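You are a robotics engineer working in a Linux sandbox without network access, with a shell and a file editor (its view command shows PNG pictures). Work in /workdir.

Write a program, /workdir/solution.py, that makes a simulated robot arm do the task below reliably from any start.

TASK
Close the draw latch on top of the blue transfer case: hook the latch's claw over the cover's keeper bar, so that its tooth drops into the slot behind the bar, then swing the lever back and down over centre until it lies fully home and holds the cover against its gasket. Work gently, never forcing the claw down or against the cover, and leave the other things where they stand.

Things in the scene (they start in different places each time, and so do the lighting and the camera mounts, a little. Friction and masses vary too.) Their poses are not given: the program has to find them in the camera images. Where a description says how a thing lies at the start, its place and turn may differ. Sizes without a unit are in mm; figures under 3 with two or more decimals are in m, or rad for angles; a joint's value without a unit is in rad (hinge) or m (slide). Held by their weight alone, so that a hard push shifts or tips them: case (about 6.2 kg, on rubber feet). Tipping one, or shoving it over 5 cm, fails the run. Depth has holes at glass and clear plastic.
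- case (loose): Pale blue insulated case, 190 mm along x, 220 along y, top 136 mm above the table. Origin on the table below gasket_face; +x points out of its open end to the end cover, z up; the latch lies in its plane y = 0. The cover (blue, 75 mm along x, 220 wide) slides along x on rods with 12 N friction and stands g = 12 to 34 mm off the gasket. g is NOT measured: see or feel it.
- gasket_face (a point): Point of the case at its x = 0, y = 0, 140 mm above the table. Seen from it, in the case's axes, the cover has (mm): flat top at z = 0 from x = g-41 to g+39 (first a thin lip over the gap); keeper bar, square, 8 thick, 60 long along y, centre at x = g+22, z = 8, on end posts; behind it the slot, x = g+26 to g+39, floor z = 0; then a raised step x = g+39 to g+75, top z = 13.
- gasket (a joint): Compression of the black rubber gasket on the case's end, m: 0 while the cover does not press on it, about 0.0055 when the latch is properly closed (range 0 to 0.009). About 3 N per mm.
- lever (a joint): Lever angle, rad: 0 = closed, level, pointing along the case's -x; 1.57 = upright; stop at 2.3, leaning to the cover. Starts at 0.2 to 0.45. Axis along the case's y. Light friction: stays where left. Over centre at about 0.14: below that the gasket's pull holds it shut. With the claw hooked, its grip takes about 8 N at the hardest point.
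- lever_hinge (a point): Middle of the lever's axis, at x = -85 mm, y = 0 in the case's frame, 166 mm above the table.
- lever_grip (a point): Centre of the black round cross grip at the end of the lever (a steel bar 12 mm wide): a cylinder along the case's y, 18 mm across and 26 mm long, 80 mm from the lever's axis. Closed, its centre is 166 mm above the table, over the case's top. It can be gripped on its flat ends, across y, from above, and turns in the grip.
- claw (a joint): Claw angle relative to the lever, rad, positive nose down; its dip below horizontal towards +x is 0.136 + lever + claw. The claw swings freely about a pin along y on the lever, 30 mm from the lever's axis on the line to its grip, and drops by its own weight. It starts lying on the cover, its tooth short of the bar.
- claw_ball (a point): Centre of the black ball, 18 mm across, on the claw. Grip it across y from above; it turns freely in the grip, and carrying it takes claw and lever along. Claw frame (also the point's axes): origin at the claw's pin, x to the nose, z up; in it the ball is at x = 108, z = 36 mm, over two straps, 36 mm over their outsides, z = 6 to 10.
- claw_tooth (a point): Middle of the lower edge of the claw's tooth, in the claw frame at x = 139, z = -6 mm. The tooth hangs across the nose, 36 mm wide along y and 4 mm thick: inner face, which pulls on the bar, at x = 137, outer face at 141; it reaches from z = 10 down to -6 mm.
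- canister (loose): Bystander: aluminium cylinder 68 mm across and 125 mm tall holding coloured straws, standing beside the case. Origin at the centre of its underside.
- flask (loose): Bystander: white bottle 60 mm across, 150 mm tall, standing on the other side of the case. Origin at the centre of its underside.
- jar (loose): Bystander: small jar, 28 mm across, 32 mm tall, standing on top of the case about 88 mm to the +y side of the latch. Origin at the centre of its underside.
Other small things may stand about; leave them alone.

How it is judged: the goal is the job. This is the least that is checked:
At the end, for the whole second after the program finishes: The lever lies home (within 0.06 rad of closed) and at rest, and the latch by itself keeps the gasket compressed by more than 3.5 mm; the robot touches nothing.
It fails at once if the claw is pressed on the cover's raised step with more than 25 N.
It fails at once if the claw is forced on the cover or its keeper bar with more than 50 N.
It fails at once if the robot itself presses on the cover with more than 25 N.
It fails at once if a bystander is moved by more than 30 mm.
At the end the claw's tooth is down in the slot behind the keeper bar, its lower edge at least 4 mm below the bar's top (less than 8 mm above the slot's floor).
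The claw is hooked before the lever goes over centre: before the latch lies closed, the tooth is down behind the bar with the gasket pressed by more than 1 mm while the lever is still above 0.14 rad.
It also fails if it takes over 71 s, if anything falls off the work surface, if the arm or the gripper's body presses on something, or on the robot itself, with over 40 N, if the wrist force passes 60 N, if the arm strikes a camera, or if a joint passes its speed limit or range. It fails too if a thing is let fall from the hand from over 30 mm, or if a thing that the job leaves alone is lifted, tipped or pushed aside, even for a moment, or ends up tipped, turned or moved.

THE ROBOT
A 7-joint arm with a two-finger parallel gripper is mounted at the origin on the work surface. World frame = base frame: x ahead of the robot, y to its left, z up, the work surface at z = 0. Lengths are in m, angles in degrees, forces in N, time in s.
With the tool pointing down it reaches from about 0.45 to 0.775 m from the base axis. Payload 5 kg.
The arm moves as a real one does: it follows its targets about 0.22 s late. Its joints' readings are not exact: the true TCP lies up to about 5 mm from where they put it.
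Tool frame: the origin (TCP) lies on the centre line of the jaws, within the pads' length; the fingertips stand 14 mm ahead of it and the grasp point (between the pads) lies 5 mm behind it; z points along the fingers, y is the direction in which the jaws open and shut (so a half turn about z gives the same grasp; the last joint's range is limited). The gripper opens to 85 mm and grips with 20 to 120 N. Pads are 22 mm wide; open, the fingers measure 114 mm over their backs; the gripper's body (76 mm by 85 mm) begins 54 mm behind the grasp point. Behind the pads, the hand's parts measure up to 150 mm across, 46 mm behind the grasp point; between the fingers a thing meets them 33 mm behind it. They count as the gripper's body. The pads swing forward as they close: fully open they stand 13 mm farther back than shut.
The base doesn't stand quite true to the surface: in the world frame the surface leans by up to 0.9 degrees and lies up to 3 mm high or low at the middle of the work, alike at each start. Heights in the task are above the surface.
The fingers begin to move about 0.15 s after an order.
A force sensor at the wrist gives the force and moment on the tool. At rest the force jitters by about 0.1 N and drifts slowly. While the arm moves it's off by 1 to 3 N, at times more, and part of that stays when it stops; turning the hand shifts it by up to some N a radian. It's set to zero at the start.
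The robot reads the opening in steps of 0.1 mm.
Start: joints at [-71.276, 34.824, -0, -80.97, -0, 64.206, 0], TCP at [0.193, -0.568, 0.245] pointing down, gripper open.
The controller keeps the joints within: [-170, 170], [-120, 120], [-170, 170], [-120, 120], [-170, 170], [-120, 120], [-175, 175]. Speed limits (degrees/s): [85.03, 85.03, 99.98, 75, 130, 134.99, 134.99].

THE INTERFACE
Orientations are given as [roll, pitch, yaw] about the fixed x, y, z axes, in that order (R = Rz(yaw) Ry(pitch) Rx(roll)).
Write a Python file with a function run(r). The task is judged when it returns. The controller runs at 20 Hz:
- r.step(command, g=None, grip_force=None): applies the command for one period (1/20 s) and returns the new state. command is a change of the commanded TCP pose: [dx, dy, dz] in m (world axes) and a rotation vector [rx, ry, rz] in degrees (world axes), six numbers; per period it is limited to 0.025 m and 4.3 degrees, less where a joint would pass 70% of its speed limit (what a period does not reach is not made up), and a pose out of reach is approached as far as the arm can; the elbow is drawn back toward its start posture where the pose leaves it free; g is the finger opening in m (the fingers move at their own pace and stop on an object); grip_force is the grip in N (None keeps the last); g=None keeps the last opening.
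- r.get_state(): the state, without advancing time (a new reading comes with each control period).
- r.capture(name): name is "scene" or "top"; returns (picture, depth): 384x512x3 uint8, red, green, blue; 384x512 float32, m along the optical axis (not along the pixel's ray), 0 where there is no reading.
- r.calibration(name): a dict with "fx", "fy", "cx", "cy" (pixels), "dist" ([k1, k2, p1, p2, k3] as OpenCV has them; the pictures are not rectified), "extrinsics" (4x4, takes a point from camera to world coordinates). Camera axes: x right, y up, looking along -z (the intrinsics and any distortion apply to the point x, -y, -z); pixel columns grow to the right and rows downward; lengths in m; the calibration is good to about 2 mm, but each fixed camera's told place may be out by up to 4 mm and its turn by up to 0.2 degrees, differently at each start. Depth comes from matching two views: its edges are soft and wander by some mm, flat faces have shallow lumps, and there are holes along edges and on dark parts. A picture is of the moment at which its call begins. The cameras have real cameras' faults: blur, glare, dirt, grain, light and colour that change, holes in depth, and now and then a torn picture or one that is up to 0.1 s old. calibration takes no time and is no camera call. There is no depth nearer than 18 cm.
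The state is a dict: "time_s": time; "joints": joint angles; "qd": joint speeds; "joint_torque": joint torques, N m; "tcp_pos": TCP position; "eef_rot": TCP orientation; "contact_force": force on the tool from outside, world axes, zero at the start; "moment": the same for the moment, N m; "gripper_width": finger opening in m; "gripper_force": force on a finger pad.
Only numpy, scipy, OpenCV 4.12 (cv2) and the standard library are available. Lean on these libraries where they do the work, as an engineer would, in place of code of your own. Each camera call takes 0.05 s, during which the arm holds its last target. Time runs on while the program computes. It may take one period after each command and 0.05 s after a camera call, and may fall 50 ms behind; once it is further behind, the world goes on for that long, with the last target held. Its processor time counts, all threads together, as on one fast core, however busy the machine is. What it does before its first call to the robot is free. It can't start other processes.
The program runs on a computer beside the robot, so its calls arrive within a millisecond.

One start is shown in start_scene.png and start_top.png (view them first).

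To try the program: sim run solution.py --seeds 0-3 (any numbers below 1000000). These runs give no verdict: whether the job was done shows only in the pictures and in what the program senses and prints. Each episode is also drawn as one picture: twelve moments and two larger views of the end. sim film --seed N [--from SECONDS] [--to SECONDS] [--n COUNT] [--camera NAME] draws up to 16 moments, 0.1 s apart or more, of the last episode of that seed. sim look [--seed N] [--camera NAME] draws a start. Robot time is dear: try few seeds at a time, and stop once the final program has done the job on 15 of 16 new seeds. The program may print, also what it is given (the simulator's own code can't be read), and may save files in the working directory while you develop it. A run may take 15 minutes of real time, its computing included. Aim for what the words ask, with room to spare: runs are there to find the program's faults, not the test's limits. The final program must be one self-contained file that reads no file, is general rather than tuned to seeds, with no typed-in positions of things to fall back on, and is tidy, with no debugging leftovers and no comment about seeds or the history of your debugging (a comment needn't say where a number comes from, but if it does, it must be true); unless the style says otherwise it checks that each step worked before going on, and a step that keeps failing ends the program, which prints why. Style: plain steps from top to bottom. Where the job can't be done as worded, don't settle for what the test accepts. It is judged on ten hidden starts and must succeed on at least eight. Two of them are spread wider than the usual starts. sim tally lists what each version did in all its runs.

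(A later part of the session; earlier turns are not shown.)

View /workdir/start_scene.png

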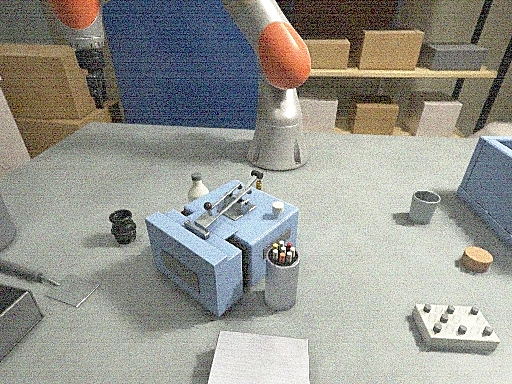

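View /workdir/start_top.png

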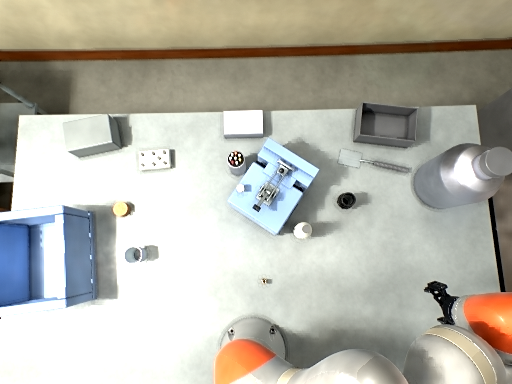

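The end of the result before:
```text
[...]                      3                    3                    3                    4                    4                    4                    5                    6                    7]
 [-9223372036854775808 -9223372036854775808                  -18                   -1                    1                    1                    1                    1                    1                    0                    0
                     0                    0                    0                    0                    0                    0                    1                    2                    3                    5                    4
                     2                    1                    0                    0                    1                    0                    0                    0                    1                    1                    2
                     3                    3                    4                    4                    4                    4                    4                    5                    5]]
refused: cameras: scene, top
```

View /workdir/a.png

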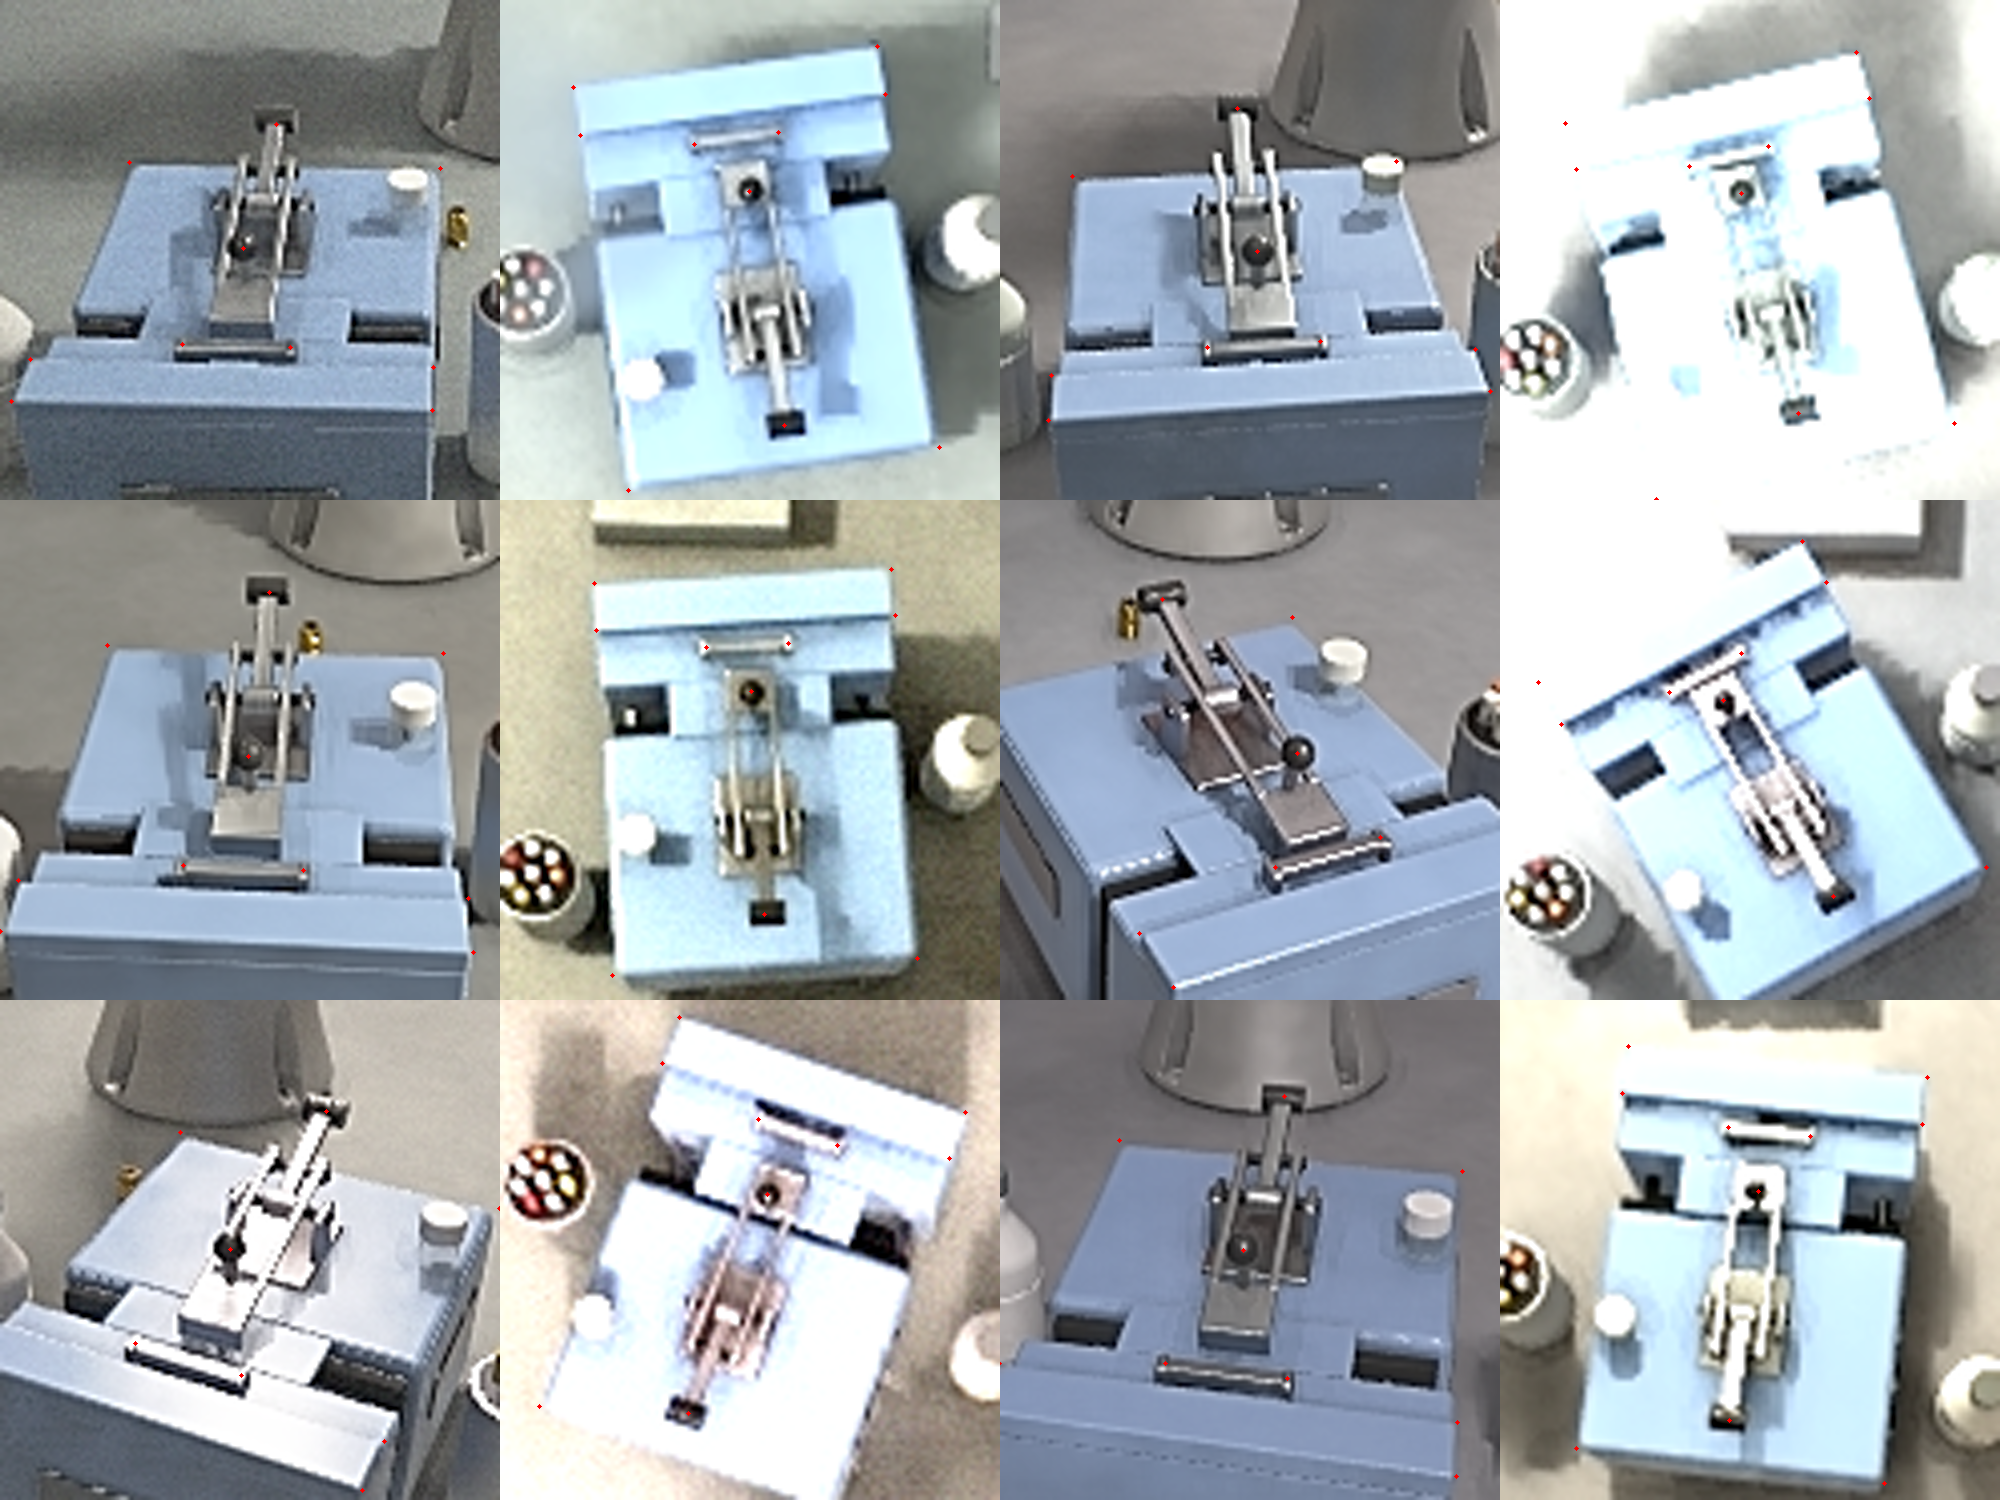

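```bash
cd /workdir; cat > solution.py <<'E'
"""Close the draw latch on the transfer case.

The case is found by fitting a box model to both depth pictures. The claw is
carried by its ball over the keeper bar and lowered into the slot; then the lever
is swung home by its grip, the hand yielding to the forces it feels.

Units are m, rad, N and s. The case frame has its origin on the table below the
gasket face, x towards the cover and z up.
"""
import cv2
import numpy as np
from scipy.optimize import brentq
from scipy.spatial.transform import Rotation

DT = 0.05
X, Y, Z = np.eye(3)

HINGE = np.array([-0.085, 0.0, 0.166])
PIN_RADIUS, GRIP_RADIUS = 0.030, 0.080
BALL = np.array([0.108, 0.0, 0.036])        # claw frame
TOOTH = np.array([0.139, 0.0, -0.006])      # claw frame
COVER_TOP = 0.140
BAR_HEIGHT = 0.012                          # above the cover's top
SLOT_AIM = 0.0335                           # from the cover's inner face
BALL_WIDTH, GRIP_WIDTH = 0.018, 0.026

GRIP_FORCE = 20.0
TCP_ABOVE = 0.002                           # TCP over the centre of a held knob
TRAVEL_HEIGHT = 0.33
TRIES = 3


class Failure(Exception):
    """A step did not work."""


# ---------------------------------------------------------------- latch geometry

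def pitch(angle):
    """Rotation about the case's y axis; positive dips +x."""
    c, s = np.cos(angle), np.sin(angle)
    return np.array([[c, 0, s], [0, 1, 0], [-s, 0, c]])


def on_lever(lever, radius):
    return HINGE + pitch(lever) @ (-radius * X)


def on_claw(lever, height, point):
    """Where a point of the claw is when the tooth is `height` above the cover."""
    return on_lever(lever, PIN_RADIUS) + pitch(claw_dip(lever, height)) @ point


def claw_dip(lever, height):
    drop = on_lever(lever, PIN_RADIUS)[2] - COVER_TOP - height
    return np.arcsin(drop / np.linalg.norm(TOOTH)) + np.arctan2(TOOTH[2], TOOTH[0])


def lever_for_tooth(x):
    """Lever angle that brings the tooth to x at the bar's height, short of the stop."""
    def miss(lever):
        return on_claw(lever, BAR_HEIGHT, TOOTH)[0] - x
    return brentq(miss, 0.3, 2.25) if miss(2.25) > 0 else 2.25


# ---------------------------------------------------------------------- vision

# A model is an array of: case x, y, yaw and lift off the table plane, the cover's
# gap, the lever's angle and the tooth's height above the cover.
CASE_X, CASE_Y, YAW, LIFT, GAP, LEVER, HEIGHT = range(7)
FIT_STEPS = np.array([0.001, 0.001, 0.008, 0.001, 0.001, 0.02, 0.0015])


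def solids(gap, lever, height):
    """The model as (origin, pitch, boxes); a box is x0, x1, y0, y1, z0, z1 in mm."""
    g = gap * 1000
    case = [(-190, -5, -110, 110, 5, 136), (-120, -55, -29, 29, 130, 139),
            (-94, -76, -27, -21, 130, 173), (-94, -76, 21, 27, 130, 173)]
    cover = [(g, g + 75, -110, 110, 5, 140), (g + 39, g + 75, -110, 110, 130, 153),
             (g - 41, g, -55, 55, 137, 140), (g + 18, g + 26, -33, 33, 140, 152)]
    arm = [(-80, 6, -6, 6, -4, 4), (-88, -72, -13, 13, -8, 8)]
    claw = [(-6, 141, 13, 18, 4, 10), (-6, 141, -18, -13, 4, 10),
            (102, 141, -18, 18, 5, 10), (137, 141, -18, 18, -6, 10),
            (100.5, 115.5, -7.5, 7.5, 28.5, 43.5)]
    return [(np.zeros(3), 0.0, case + cover), (HINGE, lever, arm),
            (on_lever(lever, PIN_RADIUS), claw_dip(lever, height), claw)]


class Camera:
    """A fixed depth camera, with the table plane as that camera sees it."""

    def __init__(self, r, name):
        self.r, self.name = r, name
        cal = r.calibration(name)
        self.matrix = np.array([[cal["fx"], 0, cal["cx"]], [0, cal["fy"], cal["cy"]], [0, 0, 1]])
        self.dist = np.asarray(cal["dist"], float)
        pose = np.asarray(cal["extrinsics"])
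        self.axes, self.origin = pose[:3, :3] * [1, -1, -1], pose[:3, 3]
        pixels = np.dstack(np.meshgrid(np.arange(512.0), np.arange(384.0)))
        xy = cv2.undistortPoints(pixels.reshape(-1, 1, 2), self.matrix, self.dist)
        self.rays = np.dstack([xy.reshape(384, 512, 2), np.ones((384, 512))]) @ self.axes.T
        self.depth = self.table = None

    def look(self, frames=5):
        """Take the median of a few depth pictures; holes become NaN."""
        stack = np.sort([self.r.capture(self.name)[1] for _ in range(frames)], axis=0)
        holes = (stack <= 0).sum(axis=0)
        middle = np.minimum((frames + holes) // 2, frames - 1)
        self.depth = np.take_along_axis(stack, middle[None], axis=0)[0]
        self.depth[holes > frames // 2] = np.nan

    def points(self):
        seen = np.isfinite(self.depth)
        return self.origin + self.rays[seen] * self.depth[seen, None]

    def find_table(self):
        """Fit z = a x + b y + c to the work surface within the arm's reach."""
        p = self.points()[::11]
        p = p[(abs(p[:, 2]) < 0.03) & (p[:, 0] > 0.15) & (np.hypot(p[:, 0], p[:, 1]) < 0.9)
              & (abs(p[:, 1]) < 0.4)]
        if len(p) < 200:
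            raise Failure(f"the {self.name} camera does not see the table")
        terms, keep = np.c_[p[:, :2], np.ones(len(p))], np.ones(len(p), bool)
        for tolerance in (0.010, 0.005, 0.004, 0.004):
            self.table = np.linalg.lstsq(terms[keep], p[keep, 2], rcond=None)[0]
            keep = abs(terms @ self.table - p[:, 2]) < tolerance

    def case_frame(self, model):
        """Axes and origin, in the world, of the case standing on the table."""
        heading = np.array([np.cos(model[YAW]), np.sin(model[YAW])])
        x, z = np.r_[heading, heading @ self.table[:2]], np.r_[-self.table[:2], 1]
        axes = np.c_[x, np.cross(z, x), z]
        origin = np.r_[model[:2], self.table @ [*model[:2], 1] + model[LIFT]]
        return axes / np.linalg.norm(axes, axis=0), origin

    def window(self, model, x, y, z):
        """Rows and columns that show a box of the case frame."""
        axes, origin = self.case_frame(model)
        corners = np.reshape(np.meshgrid(x, y, z), (3, -1)).T @ axes.T + origin
        pixels = cv2.projectPoints((corners - self.origin) @ self.axes, np.zeros(3), np.zeros(3),
                                   self.matrix, self.dist)[0].reshape(-1, 2)
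        low, high = np.clip([pixels.min(axis=0), pixels.max(axis=0)], 0, [512, 384]).astype(int)
        return slice(low[1], high[1]), slice(low[0], high[0])

    def render(self, model, rays):
        """Soft-edged depth picture of the model, from rays at twice the resolution."""
        axes, origin = self.case_frame(model)
        eye = (self.origin - origin) @ axes
        depth = np.float32(-eye[2] - model[LIFT]) / (rays @ np.float32(axes[:, 2]))
        for place, angle, boxes in solids(*model[GAP:]):
            start = np.float32((eye - place) @ pitch(angle))
            along = np.tensordot(np.float32(axes @ pitch(angle)).T, rays, (1, 2))
            slowness = 1 / np.where(along == 0, np.float32(1e-9), along)
            for box in np.float32(boxes).reshape(-1, 3, 2) / 1000:
                a, b = (slowness * (side - start)[:, None, None] for side in box.T)
                enter, leave = np.minimum(a, b).max(axis=0), np.maximum(a, b).min(axis=0)
                np.minimum(depth, enter, out=depth, where=enter < leave)
        depth = cv2.resize(depth, None, fx=0.5, fy=0.5, interpolation=cv2.INTER_AREA)
        return cv2.GaussianBlur(depth, (0, 0), 1.0)

    def fit(self, model, free, box, rounds=10):
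        """Adjust the `free` entries until the model explains the depth within `box`.

        Returns the model and the share of the pixels on it that agree.
        """
        window = self.window(model, *box)
        seen = np.isfinite(self.depth[window])
        if seen.sum() < 200:
            raise Failure(f"the {self.name} camera does not see the case")
        measured = self.depth[window][seen]
        rays = cv2.resize(np.float32(self.rays[window]), None, fx=2, fy=2)
        model, steps = np.array(model), np.diag(FIT_STEPS)[free]
        for i in range(rounds):
            drawn = self.render(model, rays)
            error = measured - drawn[seen]
            spread = np.hypot(0.002, 0.6 * np.hypot(*np.gradient(drawn))[seen])
            if i % 2 == 0:
                slopes = np.array([(self.render(model + s, rays) - self.render(model - s, rays))[seen]
                                   for s in steps]).T / 2
            weight = 1 / np.hypot(spread, error / (5 if i < 4 else 2))
            model += 1.3 * np.linalg.lstsq(slopes * weight[:, None], error * weight, rcond=None)[0] @ steps
        raised = self.origin[2] + self.rays[window][seen][:, 2] * drawn[seen] > 0.05
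        return model, np.mean(abs(error[raised]) < 2.5 * spread[raised])


WHOLE_CASE = (-0.21, 0.12), (-0.125, 0.125), (0.04, 0.19)
LATCH = (-0.18, 0.12), (-0.04, 0.04), (0.13, 0.26)


def search_case(camera):
    """Rough x, y and yaw of the case, by matching a template to a height map."""
    cell, size, half = 0.005, 260, 44
    corner = np.array([-0.1, -0.65])
    p = camera.points()
    index = np.round((p[:, :2] - corner) / cell).astype(int)
    inside = ((index >= 0) & (index < size)).all(axis=1)
    height = np.clip(p[:, 2] - p[:, :2] @ camera.table[:2] - camera.table[2], 0, 0.25)
    heights = np.zeros((size, size), np.float32)
    np.maximum.at(heights, (index[inside, 1], index[inside, 0]), np.float32(height[inside]))
    heights = cv2.morphologyEx(heights, cv2.MORPH_CLOSE, np.ones((3, 3)))

    u, v = np.meshgrid(*[np.arange(-half, half + 1) * cell] * 2)
    matches = []
    for yaw in np.radians(np.arange(0, 180, 4)):
        x, y = abs(u * np.cos(yaw) + v * np.sin(yaw)), abs(v * np.cos(yaw) - u * np.sin(yaw))
        template = np.float32(0.142 * ((x < 0.144) & (y < 0.11)))
        mask = np.float32((x < 0.17) & (y < 0.13))
        cost = cv2.matchTemplate(heights, template, cv2.TM_SQDIFF, mask=mask) / mask.sum()
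        least, _, where, _ = cv2.minMaxLoc(cost)
        matches.append((least, yaw, where))
    _, yaw, where = min(matches)
    centre = corner + (np.array(where) + half) * cell
    # The outline is the same both ways round, so either end may be the cover.
    return [[*(centre + 0.046 * np.array([np.cos(a), np.sin(a)])), a] for a in (yaw, yaw - np.pi)]


def find_case(top, scene):
    """Fit the model in each camera, as their calibration errors differ."""
    free = [CASE_X, CASE_Y, YAW, LIFT, GAP, LEVER]
    for _ in range(TRIES):
        for camera in (top, scene):
            camera.look()
            camera.find_table()
        guesses = [top.fit([*pose, 0.0, 0.023, 0.32, 0.0], free, WHOLE_CASE, rounds=4)
                   for pose in search_case(top)]
        guess = max(guesses, key=lambda fitted: fitted[1])[0]
        from_top, top_share = top.fit(guess, free, WHOLE_CASE)
        from_scene, scene_share = scene.fit(from_top, free, WHOLE_CASE)
        apart = abs(from_top - from_scene)
        print("DBG", [round(g[1], 2) for g in guesses], top_share, scene_share, from_top.round(4), from_scene.round(4))
        if (min(top_share, scene_share) > 0.7 and apart[:2].max() < 0.02 and apart[YAW] < 0.05
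                and apart[GAP] < 0.006):
            return from_top, from_scene
    raise Failure("the two cameras do not agree on a case")


# ---------------------------------------------------------------------- motion

def ease(seconds):
    """Fractions of a smooth move, one for each control period."""
    n = max(int(np.ceil(seconds / DT)), 2)
    return (1 - np.cos(np.pi * np.arange(1, n + 1) / n)) / 2


class Hand:
    """Moves the gripper and reads its forces, both in the case frame."""

    def __init__(self, r, axes, origin):
        self.r, self.axes, self.origin = r, axes, origin
        self.state = r.get_state()
        self.target = self.position
        self.bias = np.zeros(3)

    @property
    def position(self):
        return (np.asarray(self.state["tcp_pos"]) - self.origin) @ self.axes

    @property
    def force(self):
        return np.asarray(self.state["contact_force"]) @ self.axes - self.bias

    def step(self, target, turn=(0, 0, 0), width=None):
        self.state = self.r.step([*(self.axes @ (target - self.target)), *turn], width, GRIP_FORCE)
        self.target = np.array(target)

    def wait(self, seconds, width=None):
        for _ in range(round(seconds / DT)):
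            self.step(self.target, width=width)

    def tare(self):
        readings = []
        for _ in range(4):
            self.step(self.target)
            readings.append(self.force)
        self.bias = self.bias + np.mean(readings, axis=0)

    def give(self, direction, slack=2.0, gain=0.00015):
        """How far to yield in one period to the force along a direction."""
        push = self.force @ direction
        return direction * np.clip(gain * (push - np.clip(push, -slack, slack)), -0.006, 0.006) * DT

    def move(self, goal, speed, limit=None):
        """Go straight to the goal; on a force over `limit`, stop and return False."""
        start = self.target
        for s in ease(max(np.linalg.norm(goal - start) / speed, 0.4)):
            self.step(start + s * (goal - start))
            if limit and np.linalg.norm(self.force) > limit:
                self.step(self.position)
                return False
        return True

    def travel(self, goal, width):
        """Go to a point, turning the hand down with its jaws across the latch."""
        sign = 1 if self.axes[:, 0] @ self.origin > 0 else -1
        upright = Rotation.from_matrix(self.axes * [sign, -sign, -1])
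        for _ in range(TRIES + 1):
            start = self.target = self.position
            turn = (upright * Rotation.from_euler("xyz", self.state["eef_rot"], degrees=True).inv()
                    ).as_rotvec(degrees=True)
            distance, angle = np.linalg.norm(goal - start), np.linalg.norm(turn)
            if distance < 0.002 and angle < 0.5:
                return
            done = 0.0
            for s in ease(max(distance / 0.22, angle / 30, 0.4)):
                self.step(start + s * (goal - start), (s - done) * turn, width)
                done = s
            self.wait(0.6)
        raise Failure("the arm cannot reach the latch")

    def grasp(self, centre, size):
        """Come down on a knob and close on it, centring on it sideways by feel."""
        goal, opening = centre + TCP_ABOVE * Z, size + 0.026
        self.move(np.r_[goal[:2], self.target[2]], 0.1)
        self.move(goal + 0.03 * Z, 0.08)
        self.wait(0.4, opening)
        self.tare()
        if not self.move(goal, 0.03, limit=8.0):
            return False
        self.wait(0.4)
        self.tare()
        for width in np.r_[np.arange(opening, size - 0.004, -0.010 * DT), np.zeros(16)]:
            self.step(self.target + self.give(Y, 1.0, 0.0003), width=width)
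        return self.holds(size)

    def holds(self, size):
        return abs(self.state["gripper_width"] - size) < 0.004 and self.state["gripper_force"] > 5

    def release(self, size):
        """Open the fingers and rise clear of the latch."""
        self.wait(0.7, size + 0.026)
        self.move(np.r_[self.target[:2], TRAVEL_HEIGHT], 0.1)
        self.wait(0.3)


# ----------------------------------------------------------------------- steps

def hook_claw(hand, gap, lever):
    """With the ball in hand, carry the tooth over the bar and lower it into the slot."""
    offset = hand.target - on_claw(lever, 0.0, BALL)
    pose = np.array([lever, 0.0])

    def carry(goal, seconds, limit):
        nonlocal pose, offset
        start = pose
        for s in ease(seconds):
            pose = start + s * (np.array(goal) - start)
            offset = offset + hand.give(Y)
            hand.step(on_claw(*pose, BALL) + offset)
            if np.linalg.norm(hand.force[[0, 2]]) > limit:
                return False
        return True

    clear = BAR_HEIGHT + 0.010
    lever = lever_for_tooth(gap + SLOT_AIM)
    print("DBG lift", hand.state["time_s"], lever, offset)
    carry((pose[0], clear), 1.2, 15)
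    carry((lever, clear), 3.0, 15)
    hand.wait(0.4)
    hand.tare()
    print("DBG lower", hand.state["time_s"])
    carry((lever, -0.003), 5.0, 4)
    print("DBG touch", hand.state["time_s"], pose)
    hand.step(hand.position)
    hand.wait(0.3)
    return lever, offset


def swing_lever(hand, lever):
    """With the grip in hand, swing the lever round its hinge until it lies home."""
    offset = hand.target - on_lever(lever, GRIP_RADIUS)
    speed = 0.0
    while lever > -0.15:
        speed = min(speed + 0.5 * DT, np.interp(lever, [0.1, 0.5], [0.05, 0.25]))
        lever -= speed * DT
        offset = offset + hand.give(pitch(lever) @ X) + hand.give(Y)
        hand.step(on_lever(lever, GRIP_RADIUS) + offset)
        resistance = hand.force @ pitch(lever) @ Z
        if resistance > 25 or (lever < 0.12 and resistance > 8):
            break
    print("DBG home", hand.state["time_s"], lever, offset)
    hand.step(hand.position)


def close_latch(r):
    top, scene = Camera(r, "top"), Camera(r, "scene")
    from_top, from_scene = find_case(top, scene)
    model = (from_top + from_scene) / 2
    frames = top.case_frame(from_top), scene.case_frame(from_scene)
    axes = Rotation.from_matrix([f[0] for f in frames]).mean().as_matrix()
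    hand = Hand(r, axes, np.mean([f[1] for f in frames], axis=0))
    r.dbg(hand)

    ball = on_claw(model[LEVER], 0.0, BALL)
    hand.move(np.r_[hand.target[:2], TRAVEL_HEIGHT], 0.15)
    hand.travel(np.r_[ball[:2], TRAVEL_HEIGHT], BALL_WIDTH + 0.026)
    print("DBG grasp", hand.state["time_s"], hand.grasp(ball, BALL_WIDTH))
    lever, offset = hook_claw(hand, model[GAP], model[LEVER])
    hand.release(BALL_WIDTH)

    scene.look()
    from_scene[LEVER] = lever
    seen, share = scene.fit(from_scene, [GAP, LEVER, HEIGHT], LATCH)
    print("DBG seen", lever, seen.round(4), share)
    print("DBG grasp", hand.state["time_s"], hand.grasp(on_lever(lever, GRIP_RADIUS) + offset[1] * Y, GRIP_WIDTH))
    swing_lever(hand, lever)
    hand.release(GRIP_WIDTH)
    scene.look()
    from_scene[[GAP, LEVER]] = -0.003, 0.05
    seen, share = scene.fit(from_scene, [CASE_X, CASE_Y, GAP, LEVER, HEIGHT], LATCH)
    print("DBG seen", seen.round(4), share)


def run(r):
    try:
        close_latch(r)
    except Failure as failure:
        print("Stopped:", failure)
E
cat > off.py <<'E'
import pickle,glob,time,sys,numpy as np,solution as S
np.set_printoptions(suppress=True,linewidth=200)
class R:
    def __init__(s,f): s.d=pickle.load(open(f,'rb'));s.i=0
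    def calibration(s,n): return s.d['cal'][n]
    def capture(s,n): s.i+=1;return s.d[n][s.i%len(s.d[n])]
for f in sorted(glob.glob('data/g*.pkl')):
    r=R(f);t=time.process_time();a,b=S.find_case(S.Camera(r,'top'),S.Camera(r,'scene'));print(f,((a-b)*[1e3,1e3,57,1e3,1e3,1,1]).round(2),time.process_time()-t)
E
OMP_NUM_THREADS=1 python3 off.py
```

```text
DBG [np.float64(0.96), np.float64(0.57)] 0.9558057119032729 0.940265742345465 [ 0.5757 -0.1299  0.1311 -0.0001  0.021   0.2334  0.    ] [ 0.5688 -0.1324  0.1289 -0.0003  0.0231  0.2043  0.    ]
data/g0_877.pkl [ 6.9   2.54  0.12  0.13 -2.    0.03  0.  ] 1.5029695779999999
DBG [np.float64(0.94), np.float64(0.58)] 0.9422821760283061 0.9479582778517532 [ 0.5789 -0.04    0.2257  0.0001  0.0143  0.3787  0.    ] [ 0.5818 -0.0478  0.2229 -0.0003  0.0162  0.3745  0.    ]
data/g1_878.pkl [-2.85  7.77  0.16  0.47 -1.99  0.    0.  ] 1.4491594990000003
DBG [np.float64(0.58), np.float64(0.95)] 0.9524748138414367 0.9551165038118758 [ 0.5876  0.046  -0.0614  0.0006  0.012   0.2675  0.    ] [ 0.5867  0.0446 -0.0563 -0.      0.0142  0.2766  0.    ]
data/g2_2696.pkl [ 0.87  1.41 -0.29  0.63 -2.2  -0.01  0.  ] 1.3917297350000002
DBG [np.float64(0.54), np.float64(0.94)] 0.9455390746070401 0.9406911581569116 [ 0.6916  0.0151 -0.1213 -0.0005  0.0221  0.3666  0.    ] [ 0.6934  0.0178 -0.1218 -0.0002  0.0222  0.3311  0.    ]
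data/g3_2697.pkl [-1.75 -2.62  0.03 -0.29 -0.14  0.04  0.  ] 1.6923120040000006
DBG [np.float64(0.94), np.float64(0.55)] 0.9434286943428695 0.9445708564667334 [ 0.6618 -0.0306  0.0752 -0.0004  0.0231  0.3568  0.    ] [ 0.6594 -0.0278  0.085  -0.0011  0.024   0.3738  0.    ]
data/g4_2692.pkl [ 2.31 -2.8  -0.56  0.69 -0.91 -0.02  0.  ] 1.2836116860000004
DBG [np.float64(0.94), np.float64(0.55)] 0.9351363236587511 0.9514506609028182 [0.6578 0.0783 0.5314 0.0002 0.0126 0.3094 0.    ] [0.6555 0.0803 0.5334 0.0003 0.0152 0.302  0.    ]
data/g5_2695.pkl [ 2.23 -1.96 -0.11 -0.04 -2.6   0.01  0.  ] 2.1405432390000003
DBG [np.float64(0.57), np.float64(0.95)] 0.9507472111134498 0.9349654976840911 [ 0.5865  0.0423 -0.3181  0.0001  0.0333  0.3274  0.    ] [ 0.59    0.0432 -0.3235 -0.0002  0.0331  0.3339  0.    ]
data/g6_6037.pkl [-3.48 -0.89  0.31  0.29  0.21 -0.01  0.  ] 1.890856886
DBG [np.float64(0.58), np.float64(0.96)] 0.9630711454204047 0.9483876621100595 [ 0.6153  0.0139 -0.0853  0.0003  0.0319  0.2539  0.    ] [ 0.6174  0.0177 -0.0867 -0.0002  0.03    0.3189  0.    ]
data/g7_6041.pkl [-2.12 -3.8   0.08  0.56  1.87 -0.06  0.  ] 1.7508363209999995
DBG [np.float64(0.56), np.float64(0.96)] 0.9586252189141856 0.9427354883559264 [ 0.6532  0.0438 -0.1408  0.0001  0.0184  0.3513  0.    ] [ 0.6457  0.046  -0.1401 -0.      0.0206  0.3418  0.    ]
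data/g8_6047.pkl [ 7.5  -2.27 -0.04  0.19 -2.21  0.01  0.  ] 1.7367024219999987
DBG [np.float64(0.94), np.float64(0.6)] 0.9397854171228377 0.9532000349253471 [ 0.6627 -0.0129  0.4517  0.0009  0.0189  0.2995  0.    ] [ 0.6633 -0.012   0.4588  0.0003  0.0194  0.3233  0.    ]
data/g9_6044.pkl [-0.55 -0.95 -0.4   0.63 -0.5  -0.02  0.  ] 1.904294376000001
```

```bash
cd /workdir; mkdir -p logs; cat > mk.sh <<'E'
#!/bin/bash
# builds dev.py = solution.py + logging wrapper
sed 's/^def run(r):/def run0(r):/' solution.py > dev.py
cat >> dev.py <<'P'

import pickle
np.set_printoptions(suppress=True,linewidth=200,precision=4)
class W:
    def __init__(s,r): s.r=r;s.log=[];s.caps=[];s.h=None
    def __getattr__(s,k): return getattr(s.r,k)
    def dbg(s,h): pass
    def capture(s,n):
        c=s.r.capture(n);s.caps.append((n,s.r.get_state()['time_s'],c));return c
    def step(s,*a,**k):
        st=s.r.step(*a,**k);h=s.h
        s.log.append([st['time_s'],*h.target,*h.position,*h.force,st['gripper_width'],st['gripper_force'],*st['joints']]);return st
def run(r):
    w=W(r);init=Hand.__init__
    def i2(h,*a): w.h=h;init(h,*a)
    Hand.__init__=i2
    try: run0(w)
    finally:
        tag='%05d'%(abs(r.calibration('top')['extrinsics'][0][3])*1e7%1e5)
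        print('TAG',tag)
        pickle.dump(dict(log=np.array(w.log),caps=w.caps,cal={n:r.calibration(n) for n in('top','scene')}),open('/workdir/logs/%s.pkl'%tag,'wb'))
P
E
cat > pl.py <<'E'
import pickle,sys,numpy as np,cv2
out=[]
for tag in sys.argv[1:]:
    L=pickle.load(open('logs/%s.pkl'%tag,'rb'))['log'];W=1900;im=np.full((480,W,3),255,np.uint8);T=L[-1,0];x=(L[:,0]-6)/(T-6)*W
    for f in range(-20,25,5): cv2.line(im,(0,240-f*10),(W,240-f*10),(200,200,200) if f else (0,0,0));cv2.putText(im,str(f),(0,240-f*10),0,.4,0)
    for t in range(6,int(T)+1,2): u=int((t-6)/(T-6)*W);cv2.line(im,(u,0),(u,480),(220,220,220));cv2.putText(im,str(t),(u,475),0,.4,0)
    for y,c in ((L[:,7],(0,0,255)),(L[:,8],(0,170,0)),(L[:,9],(255,0,0)),(L[:,10]*500,(150,150,150)),(L[:,11]/2,(0,200,255)),(L[:,5]*1e3,(200,0,200))):
        cv2.polylines(im,[np.c_[x,240-y*10].astype(np.int32)],False,c,1,cv2.LINE_AA)
    out.append(im)
cv2.imwrite('a.png',np.vstack(out))
E
bash mk.sh; sim run dev.py --seeds 0; ls pics
```

```text
seed 0: ran (51.69 s, 0.94 s of it while the program computed)
  peaks (forces smoothed over 0.04 s; joint_speed as a share of its limit): {'wrist_N': 15.53, 'joint_speed': 0.35}
  printed:
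    DBG [np.float64(0.96), np.float64(0.56)] 0.9580463368816531 0.9432354634427174 [ 0.5754 -0.1297  0.1326 -0.      0.0212  0.2455  0.    ] [ 0.569  -0.1325  0.1304 -0.0004  0.0229  0.1934  0.    ]
    DBG grasp 6.075 True
    DBG lift 13.875 1.8481166833241884 [ 0.     -0.0034  0.002 ]
    DBG lower 18.675
    DBG touch 22.675 [ 1.8481 -0.0006]
    DBG seen 1.8481166833241884 [ 0.569  -0.1325  0.1304 -0.0004  0.0227  1.822   0.0008] 0.9546790788829005
    DBG grasp 25.425 True
    DBG home 47.2333 -0.14519824105015153 [-0.006  -0.0035  0.0046]
    DBG seen [ 0.5711 -0.1319  0.1304 -0.0004 -0.0075  0.0248  0.0006] 0.9685966633954858
    TAG 06387
seed 0 drawn, picture: /workdir/pics/film_11_0.png
1 run
film_11_0.png
```

```bash
cd /workdir; python3 pl.py 06387
```

View /workdir/a.png

View /workdir/pics/film_11_0.png

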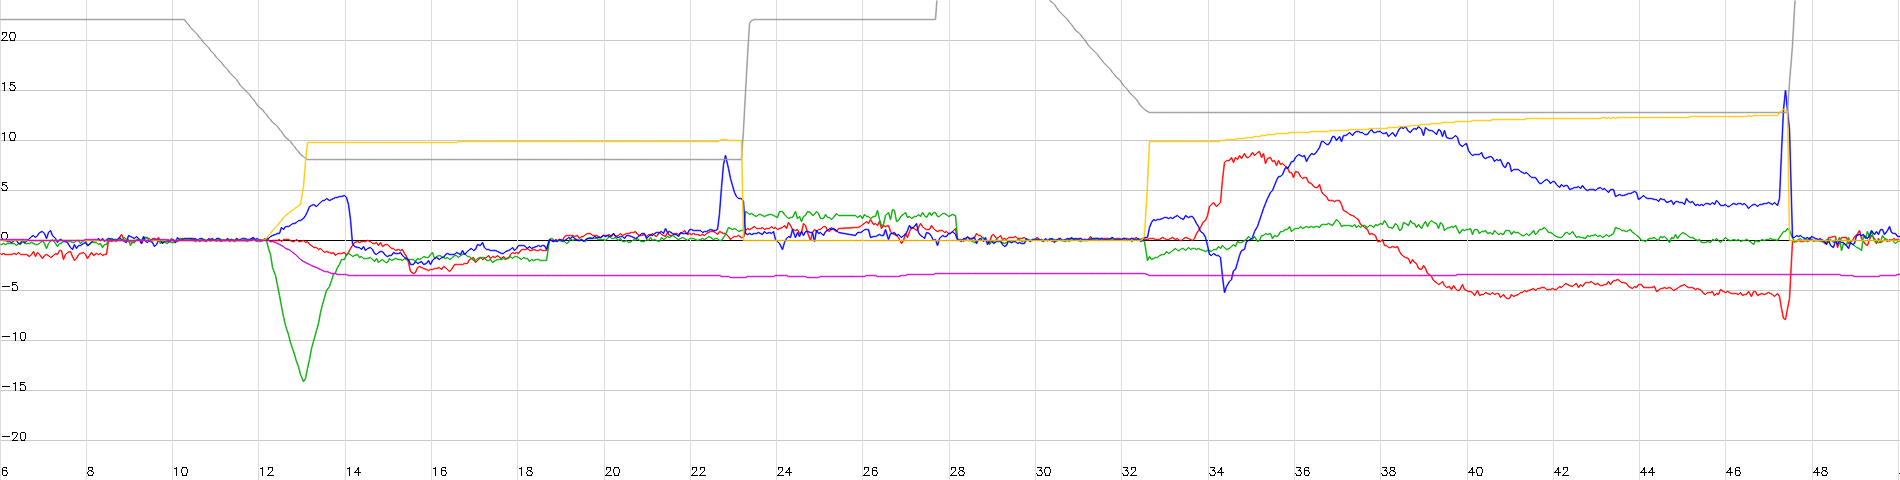

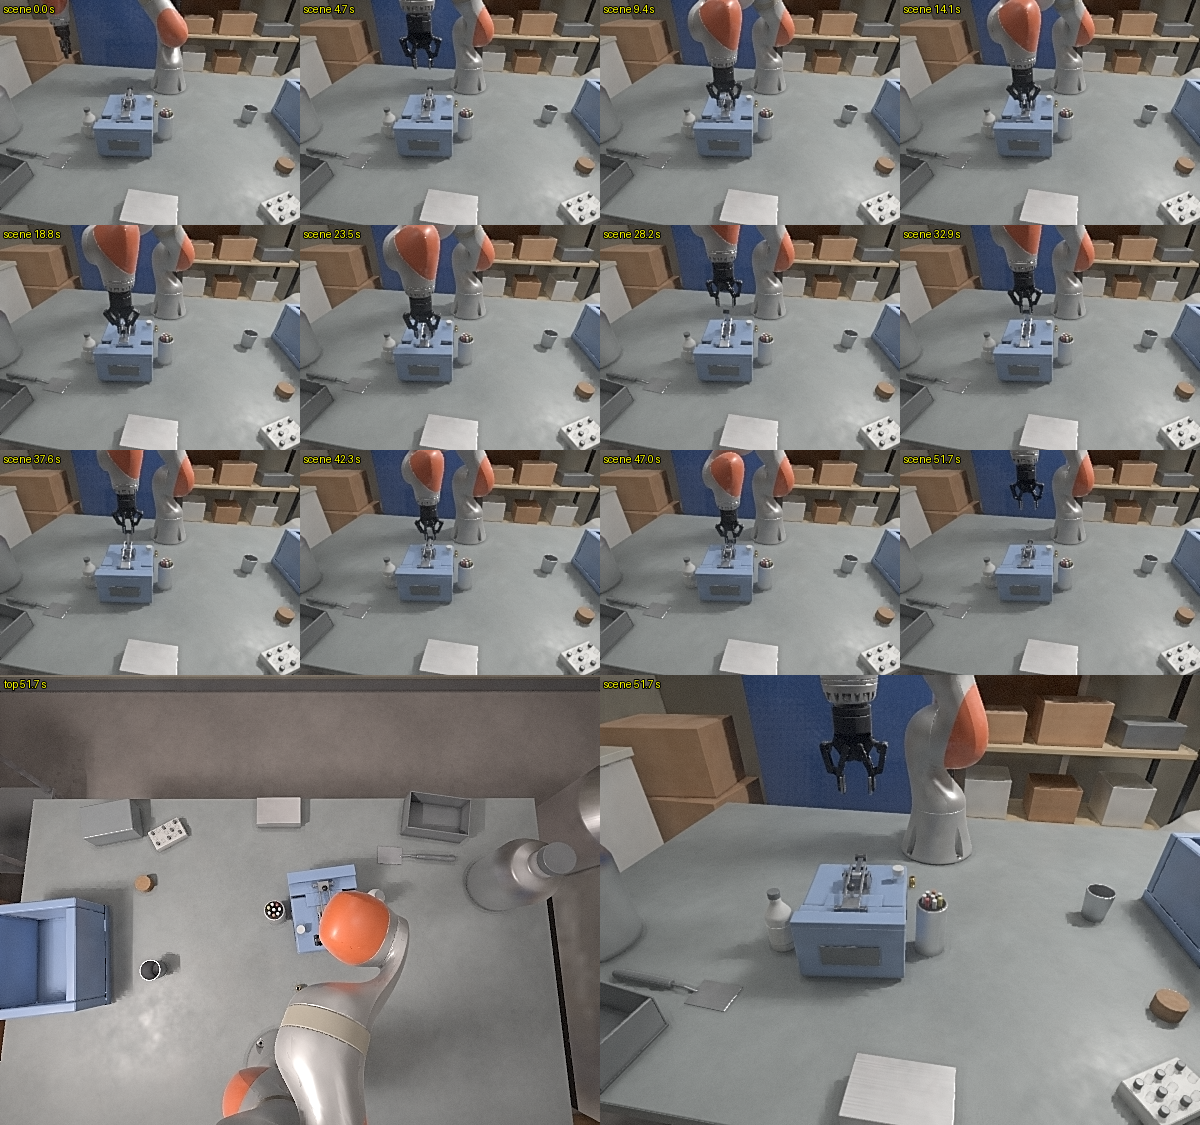

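```bash
cd /workdir; cat > arc.py <<'E'
import pickle,sys,numpy as np
np.set_printoptions(suppress=True,linewidth=200,precision=1)
L=pickle.load(open('logs/%s.pkl'%sys.argv[1],'rb'))['log']
for l in L[(L[:,0]>float(sys.argv[2]))&(L[:,0]<float(sys.argv[3]))][::int(sys.argv[4])]:
    d=l[[4,6]]-[-.085,.168];th=np.arctan2(d[1],-d[0]);out=d/np.hypot(*d);tan=np.array([np.sin(th),np.cos(th)])
    print('%.2f'%l[0],l[1:4]*1e3,l[4:7]*1e3,'th %.2f r %.1f Fout %.1f Ftan %.1f Fy %.1f w %.1f gf %.1f'%(th,np.hypot(*d)*1e3,l[[7,9]]@out,l[[7,9]]@tan,l[8],l[10]*1e3,l[11]))
E
python3 arc.py 06387 32 48 8; sim film --seed 0 --from 33 --to 47.2 --n 4
```

```text
32.03 [-63.1  -3.4 244.9] [-63.1  -3.4 244.9] th 1.85 r 79.9 Fout 0.2 Ftan 0.1 Fy 0.0 w 31.0 gf 0.0
32.43 [-63.1  -3.4 244.9] [-63.1  -3.4 244.9] th 1.85 r 79.9 Fout -0.1 Ftan 0.1 Fy 0.0 w 27.0 gf 0.0
32.83 [-63.1  -3.4 244.9] [-63.   -3.5 245. ] th 1.85 r 80.0 Fout 2.0 Ftan -0.5 Fy -1.7 w 25.5 gf 19.8
33.23 [-63.1  -3.5 244.9] [-63.   -3.6 245. ] th 1.85 r 80.0 Fout 2.3 Ftan -0.6 Fy -0.9 w 25.5 gf 19.8
33.63 [-63.2  -3.5 245. ] [-63.   -3.6 245. ] th 1.85 r 80.0 Fout 2.3 Ftan -0.7 Fy -0.8 w 25.5 gf 19.8
34.03 [-67.5  -3.5 246.1] [-64.5  -3.6 245.4] th 1.83 r 80.1 Fout -0.5 Ftan 3.6 Fy -1.0 w 25.5 gf 19.8
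34.43 [-75.3  -3.5 247.4] [-70.7  -3.6 246.8] th 1.75 r 80.1 Fout -3.1 Ftan 8.6 Fy -1.0 w 25.5 gf 20.0
34.83 [-83.3  -3.5 247.9] [-78.5  -3.6 247.8] th 1.65 r 80.1 Fout -0.2 Ftan 8.7 Fy -0.1 w 25.5 gf 20.4
35.23 [-91.3  -3.5 247.7] [-86.4  -3.6 248.1] th 1.55 r 80.1 Fout 2.4 Ftan 8.3 Fy 0.5 w 25.5 gf 20.8
35.63 [-99.3  -3.5 246.7] [-94.3  -3.6 247.6] th 1.45 r 80.2 Fout 5.4 Ftan 8.6 Fy 0.4 w 25.5 gf 21.3
36.03 [-107.1   -3.5  245.1] [-102.2   -3.6  246.4] th 1.35 r 80.3 Fout 6.6 Ftan 8.5 Fy 1.1 w 25.5 gf 21.5
36.43 [-114.7   -3.5  242.7] [-110.1   -3.6  244.4] th 1.25 r 80.4 Fout 6.5 Ftan 7.7 Fy 1.2 w 25.5 gf 21.6
36.83 [-122.1   -3.5  239.7] [-117.7   -3.6  241.7] th 1.15 r 80.6 Fout 7.4 Ftan 7.6 Fy 1.5 w 25.5 gf 21.8
37.23 [-129.2   -3.5  235.9] [-125.    -3.6  238.2] th 1.05 r 80.8 Fout 7.8 Ftan 7.7 Fy 1.5 w 25.5 gf 22.0
37.63 [-135.8   -3.5  231.4] [-132.    -3.6  234.1] th 0.95 r 81.1 Fout 7.8 Ftan 7.2 Fy 1.5 w 25.5 gf 22.2
38.03 [-142.    -3.5  226.4] [-138.5   -3.5  229.3] th 0.85 r 81.4 Fout 8.0 Ftan 7.0 Fy 1.5 w 25.5 gf 22.3
38.43 [-147.7   -3.5  220.7] [-144.6   -3.5  223.9] th 0.75 r 81.7 Fout 8.4 Ftan 7.3 Fy 1.0 w 25.5 gf 22.6
38.83 [-152.7   -3.5  214.5] [-150.    -3.5  217.9] th 0.65 r 82.0 Fout 8.6 Ftan 7.4 Fy 1.3 w 25.5 gf 22.9
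39.23 [-157.2   -3.5  207.8] [-154.9   -3.5  211.5] th 0.56 r 82.3 Fout 9.2 Ftan 7.0 Fy 1.7 w 25.5 gf 23.3
39.63 [-160.7   -3.5  201.5] [-159.    -3.5  204.8] th 0.46 r 82.7 Fout 8.9 Ftan 6.9 Fy 1.4 w 25.5 gf 23.5
40.03 [-163.1   -3.5  196.1] [-162.1   -3.5  198.9] th 0.38 r 83.0 Fout 8.2 Ftan 6.4 Fy 1.1 w 25.5 gf 23.8
40.43 [-164.8   -3.5  191.6] [-164.2   -3.5  193.9] th 0.32 r 83.3 Fout 7.5 Ftan 6.1 Fy 0.9 w 25.5 gf 23.9
40.83 [-166.1   -3.5  187.9] [-165.7   -3.5  189.8] th 0.26 r 83.6 Fout 7.2 Ftan 5.7 Fy 0.5 w 25.5 gf 24.1
41.23 [-167.    -3.5  184.8] [-166.8   -3.5  186.3] th 0.22 r 83.8 Fout 6.6 Ftan 5.5 Fy 0.5 w 25.5 gf 24.2
41.63 [-167.7   -3.5  182.2] [-167.6   -3.5  183.5] th 0.19 r 84.0 Fout 5.8 Ftan 5.0 Fy 0.7 w 25.5 gf 24.2
42.03 [-168.2   -3.5  180.1] [-168.1   -3.5  181.2] th 0.16 r 84.2 Fout 5.8 Ftan 5.0 Fy 0.4 w 25.5 gf 24.3
42.43 [-168.5   -3.5  178.4] [-168.6   -3.5  179.3] th 0.13 r 84.3 Fout 5.3 Ftan 4.5 Fy 0.8 w 25.5 gf 24.3
42.83 [-168.9   -3.5  176.9] [-168.9   -3.5  177.7] th 0.11 r 84.5 Fout 4.8 Ftan 4.5 Fy 0.4 w 25.5 gf 24.4
43.23 [-169.1   -3.5  175.3] [-169.2   -3.5  176.1] th 0.10 r 84.6 Fout 4.9 Ftan 4.5 Fy 0.5 w 25.5 gf 24.4
43.63 [-169.3   -3.5  173.7] [-169.4   -3.4  174.5] th 0.08 r 84.7 Fout 4.6 Ftan 4.1 Fy 1.0 w 25.5 gf 24.4
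44.03 [-169.6   -3.5  172.1] [-169.7   -3.5  172.9] th 0.06 r 84.8 Fout 4.7 Ftan 4.0 Fy -0.1 w 25.5 gf 24.5
44.43 [-169.7   -3.5  170.5] [-169.9   -3.5  171.3] th 0.04 r 84.9 Fout 5.2 Ftan 3.7 Fy -0.0 w 25.5 gf 24.5
44.83 [-169.9   -3.5  168.9] [-170.1   -3.5  169.7] th 0.02 r 85.1 Fout 5.0 Ftan 3.7 Fy 0.5 w 25.5 gf 24.6
45.23 [-170.    -3.5  167.3] [-170.2   -3.4  168. ] th 0.00 r 85.2 Fout 4.8 Ftan 3.8 Fy 0.2 w 25.5 gf 24.6
45.63 [-170.1   -3.5  165.7] [-170.3   -3.5  166.4] th -0.02 r 85.3 Fout 5.2 Ftan 3.7 Fy -0.3 w 25.5 gf 24.7
46.03 [-170.1   -3.5  164.1] [-170.4   -3.5  164.8] th -0.04 r 85.5 Fout 5.0 Ftan 3.6 Fy 0.1 w 25.5 gf 24.7
46.43 [-170.2   -3.5  162.4] [-170.5   -3.5  163.2] th -0.06 r 85.6 Fout 5.3 Ftan 4.0 Fy -0.1 w 25.5 gf 24.8
46.83 [-170.2   -3.5  160.8] [-170.5   -3.5  161.6] th -0.07 r 85.7 Fout 5.1 Ftan 3.9 Fy 0.0 w 25.5 gf 24.9
47.23 [-170.1   -3.5  159.2] [-170.5   -3.5  160. ] th -0.09 r 85.8 Fout 5.3 Ftan 4.6 Fy 0.2 w 25.5 gf 25.4
47.63 [-170.5   -3.5  159.8] [-170.4   -3.5  159.7] th -0.10 r 85.8 Fout 0.1 Ftan 0.5 Fy -0.0 w 51.7 gf 0.0
picture: /workdir/pics/part_0_0.png
```

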